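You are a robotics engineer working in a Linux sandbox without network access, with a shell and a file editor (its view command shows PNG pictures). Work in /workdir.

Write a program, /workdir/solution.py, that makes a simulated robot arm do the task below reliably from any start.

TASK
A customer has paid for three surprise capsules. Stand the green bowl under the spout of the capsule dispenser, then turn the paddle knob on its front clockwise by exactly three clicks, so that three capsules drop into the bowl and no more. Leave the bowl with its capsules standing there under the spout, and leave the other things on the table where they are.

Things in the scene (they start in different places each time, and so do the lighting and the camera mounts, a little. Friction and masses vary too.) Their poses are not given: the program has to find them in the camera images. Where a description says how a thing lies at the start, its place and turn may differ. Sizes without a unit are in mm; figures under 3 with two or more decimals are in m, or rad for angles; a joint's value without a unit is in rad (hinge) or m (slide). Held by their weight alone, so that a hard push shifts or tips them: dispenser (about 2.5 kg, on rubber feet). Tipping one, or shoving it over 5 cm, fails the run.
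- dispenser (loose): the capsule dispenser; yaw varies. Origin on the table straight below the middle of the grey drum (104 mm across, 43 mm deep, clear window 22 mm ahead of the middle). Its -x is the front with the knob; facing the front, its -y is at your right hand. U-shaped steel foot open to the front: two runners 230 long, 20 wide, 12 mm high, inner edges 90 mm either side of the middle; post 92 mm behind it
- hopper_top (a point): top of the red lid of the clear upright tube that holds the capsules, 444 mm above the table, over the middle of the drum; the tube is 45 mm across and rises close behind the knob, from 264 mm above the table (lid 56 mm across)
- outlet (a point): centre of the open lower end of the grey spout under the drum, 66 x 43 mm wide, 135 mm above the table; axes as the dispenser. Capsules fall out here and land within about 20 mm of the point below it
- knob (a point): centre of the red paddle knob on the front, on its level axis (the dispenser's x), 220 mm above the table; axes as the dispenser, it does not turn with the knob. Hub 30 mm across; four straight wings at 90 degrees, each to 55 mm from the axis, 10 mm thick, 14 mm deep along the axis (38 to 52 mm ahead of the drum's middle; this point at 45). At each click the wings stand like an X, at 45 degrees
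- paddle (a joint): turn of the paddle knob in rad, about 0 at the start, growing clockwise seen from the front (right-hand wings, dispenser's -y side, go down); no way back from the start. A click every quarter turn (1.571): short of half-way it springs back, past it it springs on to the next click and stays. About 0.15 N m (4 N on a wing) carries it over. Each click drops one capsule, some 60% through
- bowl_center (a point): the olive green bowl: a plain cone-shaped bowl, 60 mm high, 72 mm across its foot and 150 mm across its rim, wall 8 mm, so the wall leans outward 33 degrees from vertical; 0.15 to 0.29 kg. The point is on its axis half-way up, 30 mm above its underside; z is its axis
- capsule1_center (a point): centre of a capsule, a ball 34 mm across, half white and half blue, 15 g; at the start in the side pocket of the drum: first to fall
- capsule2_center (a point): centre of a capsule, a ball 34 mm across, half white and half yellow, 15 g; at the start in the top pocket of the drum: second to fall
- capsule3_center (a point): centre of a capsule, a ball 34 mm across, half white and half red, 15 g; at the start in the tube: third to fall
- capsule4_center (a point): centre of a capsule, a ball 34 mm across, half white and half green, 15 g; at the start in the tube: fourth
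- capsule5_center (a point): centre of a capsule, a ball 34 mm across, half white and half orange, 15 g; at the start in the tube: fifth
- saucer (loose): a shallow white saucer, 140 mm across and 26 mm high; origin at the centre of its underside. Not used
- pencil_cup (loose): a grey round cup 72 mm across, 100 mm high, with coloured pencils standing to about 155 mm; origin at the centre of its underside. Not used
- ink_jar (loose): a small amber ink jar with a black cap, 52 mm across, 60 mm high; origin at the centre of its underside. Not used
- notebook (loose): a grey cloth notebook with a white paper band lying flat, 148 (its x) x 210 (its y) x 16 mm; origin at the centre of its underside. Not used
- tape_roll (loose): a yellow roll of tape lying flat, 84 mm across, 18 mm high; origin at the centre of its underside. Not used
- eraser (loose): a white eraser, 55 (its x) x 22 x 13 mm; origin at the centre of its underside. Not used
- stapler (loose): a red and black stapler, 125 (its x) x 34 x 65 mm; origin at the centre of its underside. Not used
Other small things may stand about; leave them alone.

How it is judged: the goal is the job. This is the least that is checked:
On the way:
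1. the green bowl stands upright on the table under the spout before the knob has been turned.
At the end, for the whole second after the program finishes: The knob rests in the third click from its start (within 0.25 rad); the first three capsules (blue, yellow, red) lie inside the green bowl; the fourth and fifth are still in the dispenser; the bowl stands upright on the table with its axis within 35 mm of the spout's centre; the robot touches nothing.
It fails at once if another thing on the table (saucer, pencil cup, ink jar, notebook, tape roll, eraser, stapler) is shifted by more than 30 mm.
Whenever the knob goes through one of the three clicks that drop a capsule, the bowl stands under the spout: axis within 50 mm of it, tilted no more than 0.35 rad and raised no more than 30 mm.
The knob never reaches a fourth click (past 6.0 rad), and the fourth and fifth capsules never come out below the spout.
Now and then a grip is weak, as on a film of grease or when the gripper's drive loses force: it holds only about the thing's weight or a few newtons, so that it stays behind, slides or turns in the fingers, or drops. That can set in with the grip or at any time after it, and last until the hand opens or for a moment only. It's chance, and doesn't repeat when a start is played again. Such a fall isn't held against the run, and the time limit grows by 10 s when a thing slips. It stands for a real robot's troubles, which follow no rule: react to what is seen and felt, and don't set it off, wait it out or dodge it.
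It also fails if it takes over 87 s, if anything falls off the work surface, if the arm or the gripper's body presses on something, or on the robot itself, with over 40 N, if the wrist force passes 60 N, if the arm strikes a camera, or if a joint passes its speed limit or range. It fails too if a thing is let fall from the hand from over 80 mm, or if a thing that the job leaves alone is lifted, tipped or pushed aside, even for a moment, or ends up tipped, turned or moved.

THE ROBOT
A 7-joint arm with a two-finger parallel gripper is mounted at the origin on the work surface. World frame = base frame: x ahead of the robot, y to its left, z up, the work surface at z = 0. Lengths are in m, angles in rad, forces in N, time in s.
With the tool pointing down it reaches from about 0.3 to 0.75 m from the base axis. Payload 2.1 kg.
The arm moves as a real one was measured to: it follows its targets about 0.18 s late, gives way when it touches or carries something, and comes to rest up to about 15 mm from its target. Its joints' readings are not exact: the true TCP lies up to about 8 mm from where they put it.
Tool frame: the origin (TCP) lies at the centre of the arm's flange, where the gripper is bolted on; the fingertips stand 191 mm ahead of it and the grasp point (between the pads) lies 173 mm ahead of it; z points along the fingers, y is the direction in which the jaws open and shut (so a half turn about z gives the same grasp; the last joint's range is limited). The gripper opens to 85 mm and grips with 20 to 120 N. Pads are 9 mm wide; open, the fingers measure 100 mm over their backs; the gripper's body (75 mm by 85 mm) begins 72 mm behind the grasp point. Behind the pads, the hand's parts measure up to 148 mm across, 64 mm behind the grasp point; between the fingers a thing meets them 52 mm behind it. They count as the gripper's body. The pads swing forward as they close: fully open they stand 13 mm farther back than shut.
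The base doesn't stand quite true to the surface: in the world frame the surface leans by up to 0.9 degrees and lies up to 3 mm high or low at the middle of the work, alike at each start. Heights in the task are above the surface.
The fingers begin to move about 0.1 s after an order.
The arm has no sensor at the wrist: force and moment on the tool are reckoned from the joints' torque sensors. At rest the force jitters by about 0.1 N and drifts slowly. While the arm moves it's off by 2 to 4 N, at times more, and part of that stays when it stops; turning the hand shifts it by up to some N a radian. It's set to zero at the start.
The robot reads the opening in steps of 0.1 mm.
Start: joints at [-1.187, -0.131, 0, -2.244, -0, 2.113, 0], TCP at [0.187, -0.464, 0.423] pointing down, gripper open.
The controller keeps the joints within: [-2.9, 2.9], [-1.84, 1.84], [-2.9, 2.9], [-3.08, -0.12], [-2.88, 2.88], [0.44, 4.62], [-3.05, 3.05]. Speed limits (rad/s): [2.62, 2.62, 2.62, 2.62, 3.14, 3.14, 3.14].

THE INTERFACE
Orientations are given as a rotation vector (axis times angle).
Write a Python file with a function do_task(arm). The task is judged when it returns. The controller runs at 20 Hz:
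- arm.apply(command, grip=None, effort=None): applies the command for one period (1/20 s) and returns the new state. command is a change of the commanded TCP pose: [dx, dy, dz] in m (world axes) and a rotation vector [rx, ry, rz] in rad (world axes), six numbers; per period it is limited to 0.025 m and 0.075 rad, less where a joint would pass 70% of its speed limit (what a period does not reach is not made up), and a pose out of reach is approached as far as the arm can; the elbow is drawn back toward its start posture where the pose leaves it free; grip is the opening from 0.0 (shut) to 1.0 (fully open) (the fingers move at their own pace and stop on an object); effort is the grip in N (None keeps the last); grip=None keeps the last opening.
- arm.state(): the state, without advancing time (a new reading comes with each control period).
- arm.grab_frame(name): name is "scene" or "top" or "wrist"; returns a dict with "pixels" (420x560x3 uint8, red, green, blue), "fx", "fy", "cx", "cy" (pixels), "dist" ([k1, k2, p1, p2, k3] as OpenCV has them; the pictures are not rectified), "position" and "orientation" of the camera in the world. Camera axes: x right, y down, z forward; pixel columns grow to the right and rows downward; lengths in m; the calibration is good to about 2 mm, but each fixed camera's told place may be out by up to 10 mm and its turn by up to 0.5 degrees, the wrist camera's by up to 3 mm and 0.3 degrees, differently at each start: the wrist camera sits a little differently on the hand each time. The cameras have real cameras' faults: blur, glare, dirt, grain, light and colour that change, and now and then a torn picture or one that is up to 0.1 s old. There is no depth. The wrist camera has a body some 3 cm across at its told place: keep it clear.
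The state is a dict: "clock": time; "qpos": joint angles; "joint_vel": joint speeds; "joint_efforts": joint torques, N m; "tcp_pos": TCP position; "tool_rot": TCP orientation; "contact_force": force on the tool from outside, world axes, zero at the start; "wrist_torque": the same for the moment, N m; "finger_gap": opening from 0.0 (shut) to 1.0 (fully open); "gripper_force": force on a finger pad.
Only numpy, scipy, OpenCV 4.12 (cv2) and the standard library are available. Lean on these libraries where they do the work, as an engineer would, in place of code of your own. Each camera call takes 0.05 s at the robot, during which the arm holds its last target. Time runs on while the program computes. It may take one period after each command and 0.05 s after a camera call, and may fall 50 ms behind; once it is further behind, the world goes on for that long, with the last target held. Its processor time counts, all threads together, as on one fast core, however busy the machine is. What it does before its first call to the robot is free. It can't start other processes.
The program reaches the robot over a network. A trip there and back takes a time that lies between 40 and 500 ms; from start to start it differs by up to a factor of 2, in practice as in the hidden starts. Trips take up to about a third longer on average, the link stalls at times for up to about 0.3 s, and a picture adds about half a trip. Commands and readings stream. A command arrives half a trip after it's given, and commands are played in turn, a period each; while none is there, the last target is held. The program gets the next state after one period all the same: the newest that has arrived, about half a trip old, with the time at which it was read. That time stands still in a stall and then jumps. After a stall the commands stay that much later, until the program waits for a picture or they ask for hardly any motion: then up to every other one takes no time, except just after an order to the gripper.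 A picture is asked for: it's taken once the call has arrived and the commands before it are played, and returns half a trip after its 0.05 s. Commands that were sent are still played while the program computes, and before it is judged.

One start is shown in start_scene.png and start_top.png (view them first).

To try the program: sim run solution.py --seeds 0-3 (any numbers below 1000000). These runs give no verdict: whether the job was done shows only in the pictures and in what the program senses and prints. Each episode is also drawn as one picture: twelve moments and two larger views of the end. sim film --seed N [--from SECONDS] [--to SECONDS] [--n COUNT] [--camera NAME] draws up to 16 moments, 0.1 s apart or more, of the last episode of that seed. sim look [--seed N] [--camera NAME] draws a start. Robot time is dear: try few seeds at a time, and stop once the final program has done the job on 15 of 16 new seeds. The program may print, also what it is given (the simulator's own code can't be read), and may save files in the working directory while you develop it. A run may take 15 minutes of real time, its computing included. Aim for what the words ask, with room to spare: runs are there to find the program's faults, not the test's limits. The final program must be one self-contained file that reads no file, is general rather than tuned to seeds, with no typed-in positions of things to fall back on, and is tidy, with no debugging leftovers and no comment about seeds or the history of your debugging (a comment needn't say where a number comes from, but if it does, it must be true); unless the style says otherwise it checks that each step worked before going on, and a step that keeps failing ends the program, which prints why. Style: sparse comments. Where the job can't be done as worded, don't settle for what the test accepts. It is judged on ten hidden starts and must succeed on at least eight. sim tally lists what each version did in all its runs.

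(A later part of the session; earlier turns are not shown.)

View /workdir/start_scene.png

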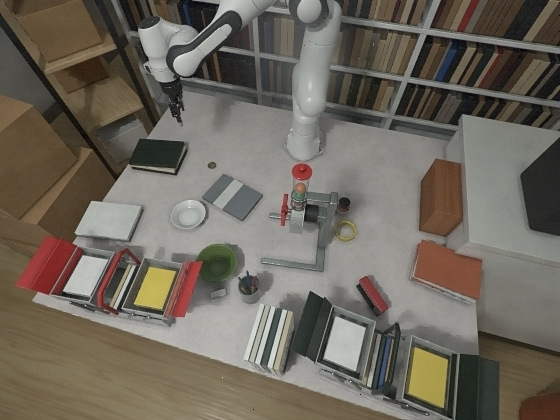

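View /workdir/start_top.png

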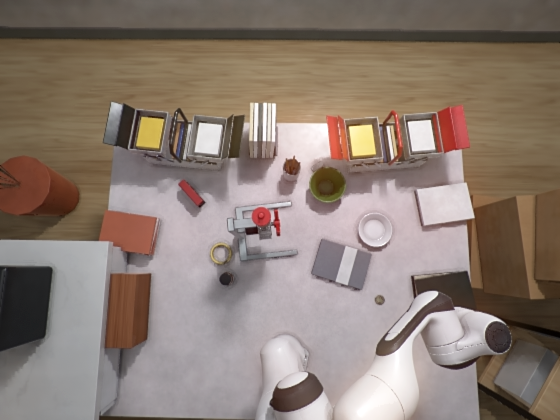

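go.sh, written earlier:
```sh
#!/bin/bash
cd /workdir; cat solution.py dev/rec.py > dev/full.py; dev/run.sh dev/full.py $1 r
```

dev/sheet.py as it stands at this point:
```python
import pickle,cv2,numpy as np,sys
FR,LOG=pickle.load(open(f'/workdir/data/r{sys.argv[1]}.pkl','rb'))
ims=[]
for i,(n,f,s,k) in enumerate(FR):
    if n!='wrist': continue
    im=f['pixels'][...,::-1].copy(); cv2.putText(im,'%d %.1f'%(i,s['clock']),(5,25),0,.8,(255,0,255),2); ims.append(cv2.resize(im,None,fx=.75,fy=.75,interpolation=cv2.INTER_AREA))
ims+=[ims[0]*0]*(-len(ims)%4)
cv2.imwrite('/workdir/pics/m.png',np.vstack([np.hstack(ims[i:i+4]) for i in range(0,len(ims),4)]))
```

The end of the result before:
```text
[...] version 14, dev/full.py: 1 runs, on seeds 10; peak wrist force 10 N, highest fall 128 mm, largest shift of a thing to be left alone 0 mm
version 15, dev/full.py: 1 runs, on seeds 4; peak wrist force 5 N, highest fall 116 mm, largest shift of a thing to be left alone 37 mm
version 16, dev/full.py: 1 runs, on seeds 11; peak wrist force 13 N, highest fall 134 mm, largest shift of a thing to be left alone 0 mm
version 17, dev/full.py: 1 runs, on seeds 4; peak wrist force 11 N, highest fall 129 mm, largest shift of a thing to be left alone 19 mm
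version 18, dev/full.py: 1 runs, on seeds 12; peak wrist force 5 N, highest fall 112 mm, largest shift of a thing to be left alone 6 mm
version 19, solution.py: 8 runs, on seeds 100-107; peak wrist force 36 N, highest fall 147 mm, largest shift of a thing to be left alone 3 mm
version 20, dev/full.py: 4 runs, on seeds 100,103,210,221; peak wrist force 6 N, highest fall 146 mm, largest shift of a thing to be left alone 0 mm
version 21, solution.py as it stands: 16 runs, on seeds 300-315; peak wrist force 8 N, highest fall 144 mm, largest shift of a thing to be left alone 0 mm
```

```bash
cd /workdir && python3 -c "
import cv2,glob,numpy as np
T=[]
for s in range(300,316):
    im=cv2.imread(sorted(glob.glob(f'pics/film_*_{s}.png'))[-1])[675:1005,130:460].copy()
    cv2.putText(im,str(s),(5,320),0,0.7,(0,255,255),2);T.append(im)
cv2.imwrite('pics/m.png',np.vstack([np.hstack(T[i:i+4]) for i in range(0,16,4)]))"; md5sum solution.py; sed -n 326,520p solution.py
```

View /workdir/pics/m.png

```text
f5198e1c9297f318f391d5fc0b2f7d2a  solution.py

    def jar_in_front(self, place, yaw, bowl):
        """The ink jar's offset from the dispenser if its black cap shows in front of it, else None."""
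        view = self.views[0]
        offset = self.GRID - self.under_lid(view, place)
        x, y, _ = np.moveaxis(offset @ turn(UP * yaw), -1, 0)
        front = ((x < -0.02) & (x > -0.22) & (np.abs(y) < 0.15) & (np.hypot(x, y) > 0.075)
                 & (np.linalg.norm(self.GRID - bowl, axis=-1) > 0.09))
        score = self.dark_spots(view, view.image.max(2), JAR_HEIGHT, JAR_RADIUS, 0.04) * front
        return offset[np.unravel_index(score.argmax(), score.shape)] if score.max() > 0.4 else None


# ---------------------------------------------------------------- motion

def jacobian(q):
    T, frames = np.eye(4), []
    for (a, d, alpha), angle in zip(LINKS, q):
        c, s, ca, sa = np.cos(angle), np.sin(angle), np.cos(alpha), np.sin(alpha)
        T = T @ [[c, -s, 0, a], [s * ca, c * ca, -sa, -d * sa], [s * sa, c * sa, ca, d * ca], [0, 0, 0, 1]]
        frames.append(T[:3])
    axes, origins = np.array(frames)[:, :, 2], np.array(frames)[:, :, 3]
    return np.c_[np.cross(axes, origins[-1] - origins), axes].T


class Robot:
    """Moves the grasp point, leading it against joint friction and trimming away what error is left."""

    def __init__(self, arm):
        self.arm = arm
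        self.state = arm.state()
        self.p, self.R = self.pose()
        self.sent = (np.array(self.state["tcp_pos"]), self.R)
        self.trim = np.zeros(6)
        self.sliding = np.zeros(7)
        self.history = deque([(self.p, self.R)] * 12, maxlen=12)
        self.grip = 1.0

    def pose(self):
        R = turn(self.state["tool_rot"])
        return self.state["tcp_pos"] + GRASP_AHEAD * R[:, 2], R

    @property
    def gap(self):
        return self.state["finger_gap"] * FULL_GAP

    @property
    def force(self):
        return np.array(self.state["contact_force"])

    def lead(self, p, R):
        """The TCP offset that overcomes the joints' friction on the way to this target."""
        J = jacobian(self.state["qpos"])
        twist = np.r_[p - self.p - GRASP_AHEAD * (R - self.R)[:, 2], rotvec(R @ self.R.T)]
        dq = J.T @ np.linalg.solve(J @ J.T + 1e-3 * np.eye(6), twist)
        self.sliding = np.clip(self.sliding + np.clip(dq / 0.002, -0.7, 0.7), -1, 1)
        torque = JOINT_FRICTION * self.sliding + JOINT_DAMPING * dq / DT
        return J @ np.linalg.solve(JOINT_STIFFNESS + J.T @ TOOL_STIFFNESS @ J, torque)

    def step(self, p, R, feedback=True):
        lead = self.lead(p, R)
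        self.p, self.R = p, R
        aim_R = turn(self.trim[3:]) @ R
        aim_p = p + self.trim[:3] - GRASP_AHEAD * aim_R[:, 2] + lead[:3]
        aim_R = turn(lead[3:]) @ aim_R
        shift, spin = aim_p - self.sent[0], rotvec(aim_R @ self.sent[1].T)
        shift *= 0.024 / max(np.linalg.norm(shift), 0.024)
        spin *= 0.07 / max(np.linalg.norm(spin), 0.07)
        self.sent = (self.sent[0] + shift, turn(spin) @ self.sent[1])
        clock = self.state["clock"]
        self.state = self.arm.apply(np.r_[shift, spin], self.grip, GRIP_FORCE)
        self.history.append((p, R))
        if feedback and self.state["clock"] > clock:
            # The delay varies, so compare with the nearest of the targets that may be due.
            now_p, now_R = self.pose()
            errors = [np.r_[q - now_p, rotvec(Q @ now_R.T)] for q, Q in list(self.history)[:8]]
            error = min(errors, key=lambda e: np.linalg.norm(e[:3]) + 0.15 * np.linalg.norm(e[3:]))
            self.trim[:3] += DT * 1.6 * np.clip(error[:3], -0.007, 0.007)
            self.trim[3:] += DT * 0.8 * np.clip(error[3:], -0.03, 0.03)
            self.trim = np.clip(self.trim, *np.outer([-1, 1], [0.03] * 3 + [0.08] * 3))

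    def follow(self, path, seconds, stop=None, feedback=True):
        """Run along path(0..1), easing in and out. False if stop() cut it short."""
        n = int(np.ceil(seconds / DT))
        for u in np.arange(1, n + 1) / n:
            self.step(*path(u * u * (3 - 2 * u)), feedback)
            if stop and stop():
                return False
        return True

    def move(self, p, R=None, speed=0.2, arch=0.0, stop=None, feedback=True):
        p0, R0 = self.p, self.R
        spin = np.zeros(3) if R is None else rotvec(R @ R0.T)
        distance, angle = np.linalg.norm(p - p0), np.linalg.norm(spin)
        seconds = max(distance / speed, angle / 0.75, np.sqrt(6 * (distance + 0.17 * angle) / 0.9), 0.2)
        return self.follow(lambda u: (p0 + u * (p - p0) + UP * arch * 4 * u * (1 - u), turn(spin * u) @ R0),
                           seconds, stop, feedback)

    def hold(self, seconds, feedback=False):
        for _ in range(round(seconds / DT)):
            self.step(self.p, self.R, feedback)

    def settle(self, tolerance, patience=1.5):
        self.hold(0.25, True)
        for _ in range(round(patience / DT)):
            if np.linalg.norm(self.pose()[0] - self.p) < tolerance:
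                break
            self.step(self.p, self.R)

    def lower(self, depth):
        """Go down until something resists, then take the pressure off."""
        pushed = self.pushed(5)
        self.move(self.p - UP * depth, speed=0.024, stop=pushed, feedback=False)
        self.hold(0.3)
        if pushed():
            self.move(self.pose()[0], speed=0.04, feedback=False)

    def set_gap(self, gap):
        self.grip = gap / FULL_GAP

    def wait_for_fingers(self):
        gaps = deque(maxlen=4)
        self.hold(0.3)
        for _ in range(40):
            clock = self.state["clock"]
            self.hold(DT)
            if self.state["clock"] > clock:
                gaps.append(self.gap)
            if len(gaps) == 4 and np.ptp(gaps) < 0.0004:
                break

    def pushed(self, limit):
        """A stop condition: the force has changed by more than the limit."""
        start = self.force
        return lambda: np.linalg.norm(self.force - start) > limit

    def look(self):
        """A wrist picture at rest, and the part of space that the gripper hides in it."""
        self.hold(0.25)
        for _ in range(20):
            if np.abs(self.state["joint_vel"]).max() < 0.04:
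                break
            self.hold(DT)
        view = View(self.arm.grab_frame("wrist"))
        self.hold(DT)
        p, R = self.pose()
        return view, GRIPPER @ R.T + p


# ---------------------------------------------------------------- the job

def strain(wrist):
    """How far a wrist position lies outside the range in which the arm is at ease."""
    reach = np.linalg.norm(wrist - SHOULDER, axis=-1)
    return np.maximum(0.36 - reach, 0) + np.maximum(reach - 0.72, 0)


def pinch(place, R, azimuth):
    """The hand's pose on the bowl's wall, fingers along the wall and pointing to the azimuth."""
    R = lean(R[:, 2])
    return (place + R @ (UP * PINCH_Z - PINCH_RADIUS * heading(azimuth)),
            R @ hand(azimuth, WALL_LEAN, -np.pi / 2))


def curve(start, end, bend, u):
    side = np.cross(UP, end - start)
    return start + u * (end - start) + 4 * u * (1 - u) * bend * side


def felt_click(angles, forces):
    """Whether the wing resisted up to near its half-way point and the fingers then got past it."""
    pushing = (angles < 45) & (angles > 15)
    free = (angles > 70) | (angles < -3)
    if not pushing.any() or angles[-1] > 3:
        return False
    return (forces[pushing].mean(0) - forces[free].mean(0)) @ [0, 0.3, 0.95] > 1.5


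class Job:
    def __init__(self, arm):
        self.arm = arm
        self.robot = Robot(arm)
        self.origin = self.yaw = self.obstacles = self.jar = None
        self.held = self.held_gap = self.blocked = None

    def run(self):
        guess = self.survey()
        self.watch(arch=0.03)
        self.dispense(self.place_bowl(guess))

    def say(self, text):
        print(f"{self.robot.state['clock']:5.1f} s  {text}")

    def in_world(self, points):
        return points @ turn(UP * self.yaw).T + self.origin
```

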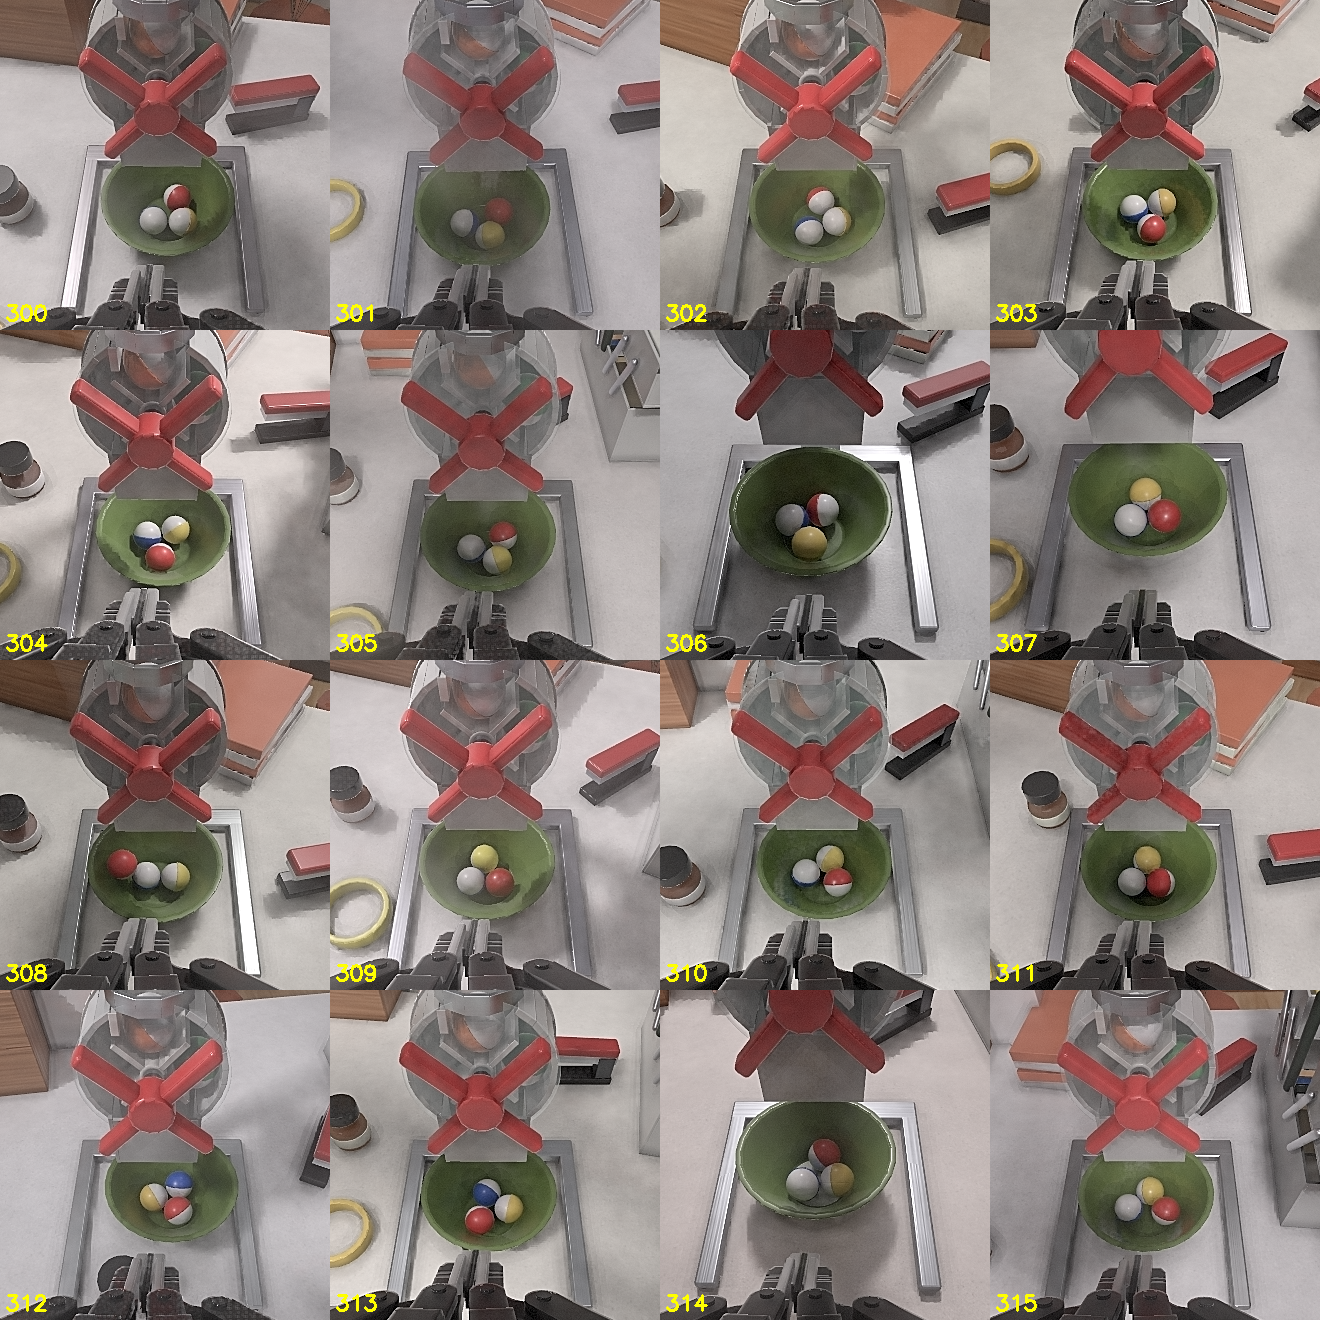

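```bash
cd /workdir && sim film --seed 310 --from 12.5 --to 17 --n 12 --camera wrist
```

```text
picture: /workdir/pics/part_4_310.png
```

View /workdir/pics/part_4_310.png

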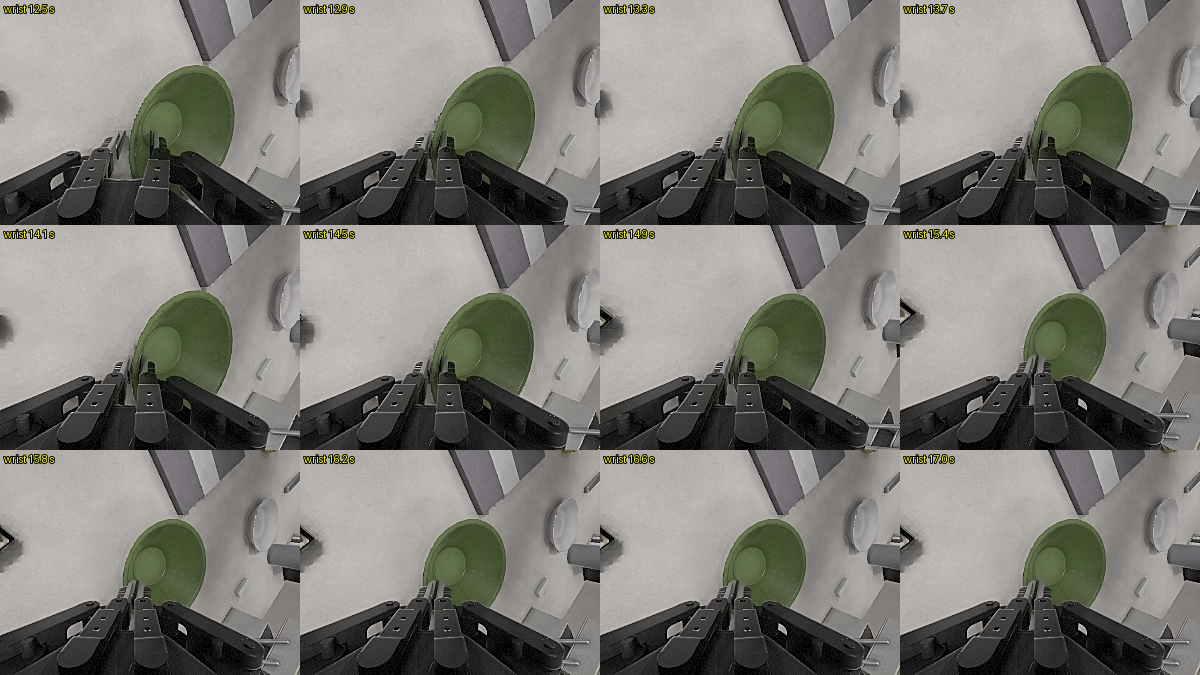

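```bash
cd /workdir && cat dev/inj.py dev/go.sh; sim tally --help 2>&1 | head; grep -l -i "inject\|slipped" /tmp/bash_jobs.*/*/stdout 2>/dev/null | xargs ls -tr | while read f; do echo "== $f"; grep -i -E "^seed [0-9]+: |inject|slipped|drawn" $f | head -8; done | tail -120
```

```text
_J={}
_ji=Job.__init__
def _init(self,arm):
    _ji(self,arm); _J.clear(); _J.update(job=self,n=None)
Job.__init__=_init
def _apply(s,c,grip=None,effort=None):
    j=_J['job']; r=j.robot
    if _J['n'] is None and r.state['gripper_force']>30 and r.gap>.002 and r.pose()[0][2]>.06 and j.off_spout(r.pose()[0])-.058<TRIG:
        _J['n']=40; print('INJECT at',r.state['clock'])
    if _J['n']:
        _J['n']-=1; grip=0.55
    return s.a.apply(c,grip,effort)
_Rec.apply=_apply
#!/bin/bash
cd /workdir; cat solution.py dev/rec.py > dev/full.py; dev/run.sh dev/full.py $1 r
usage: sim tally [-h] [program]

positional arguments:
  program

options:
  -h, --help  show this help message and exit
== /tmp/bash_jobs.1000/cf44a81929e0/stdout
        _J['n']=40; print('INJECT at',r.state['clock'])
```

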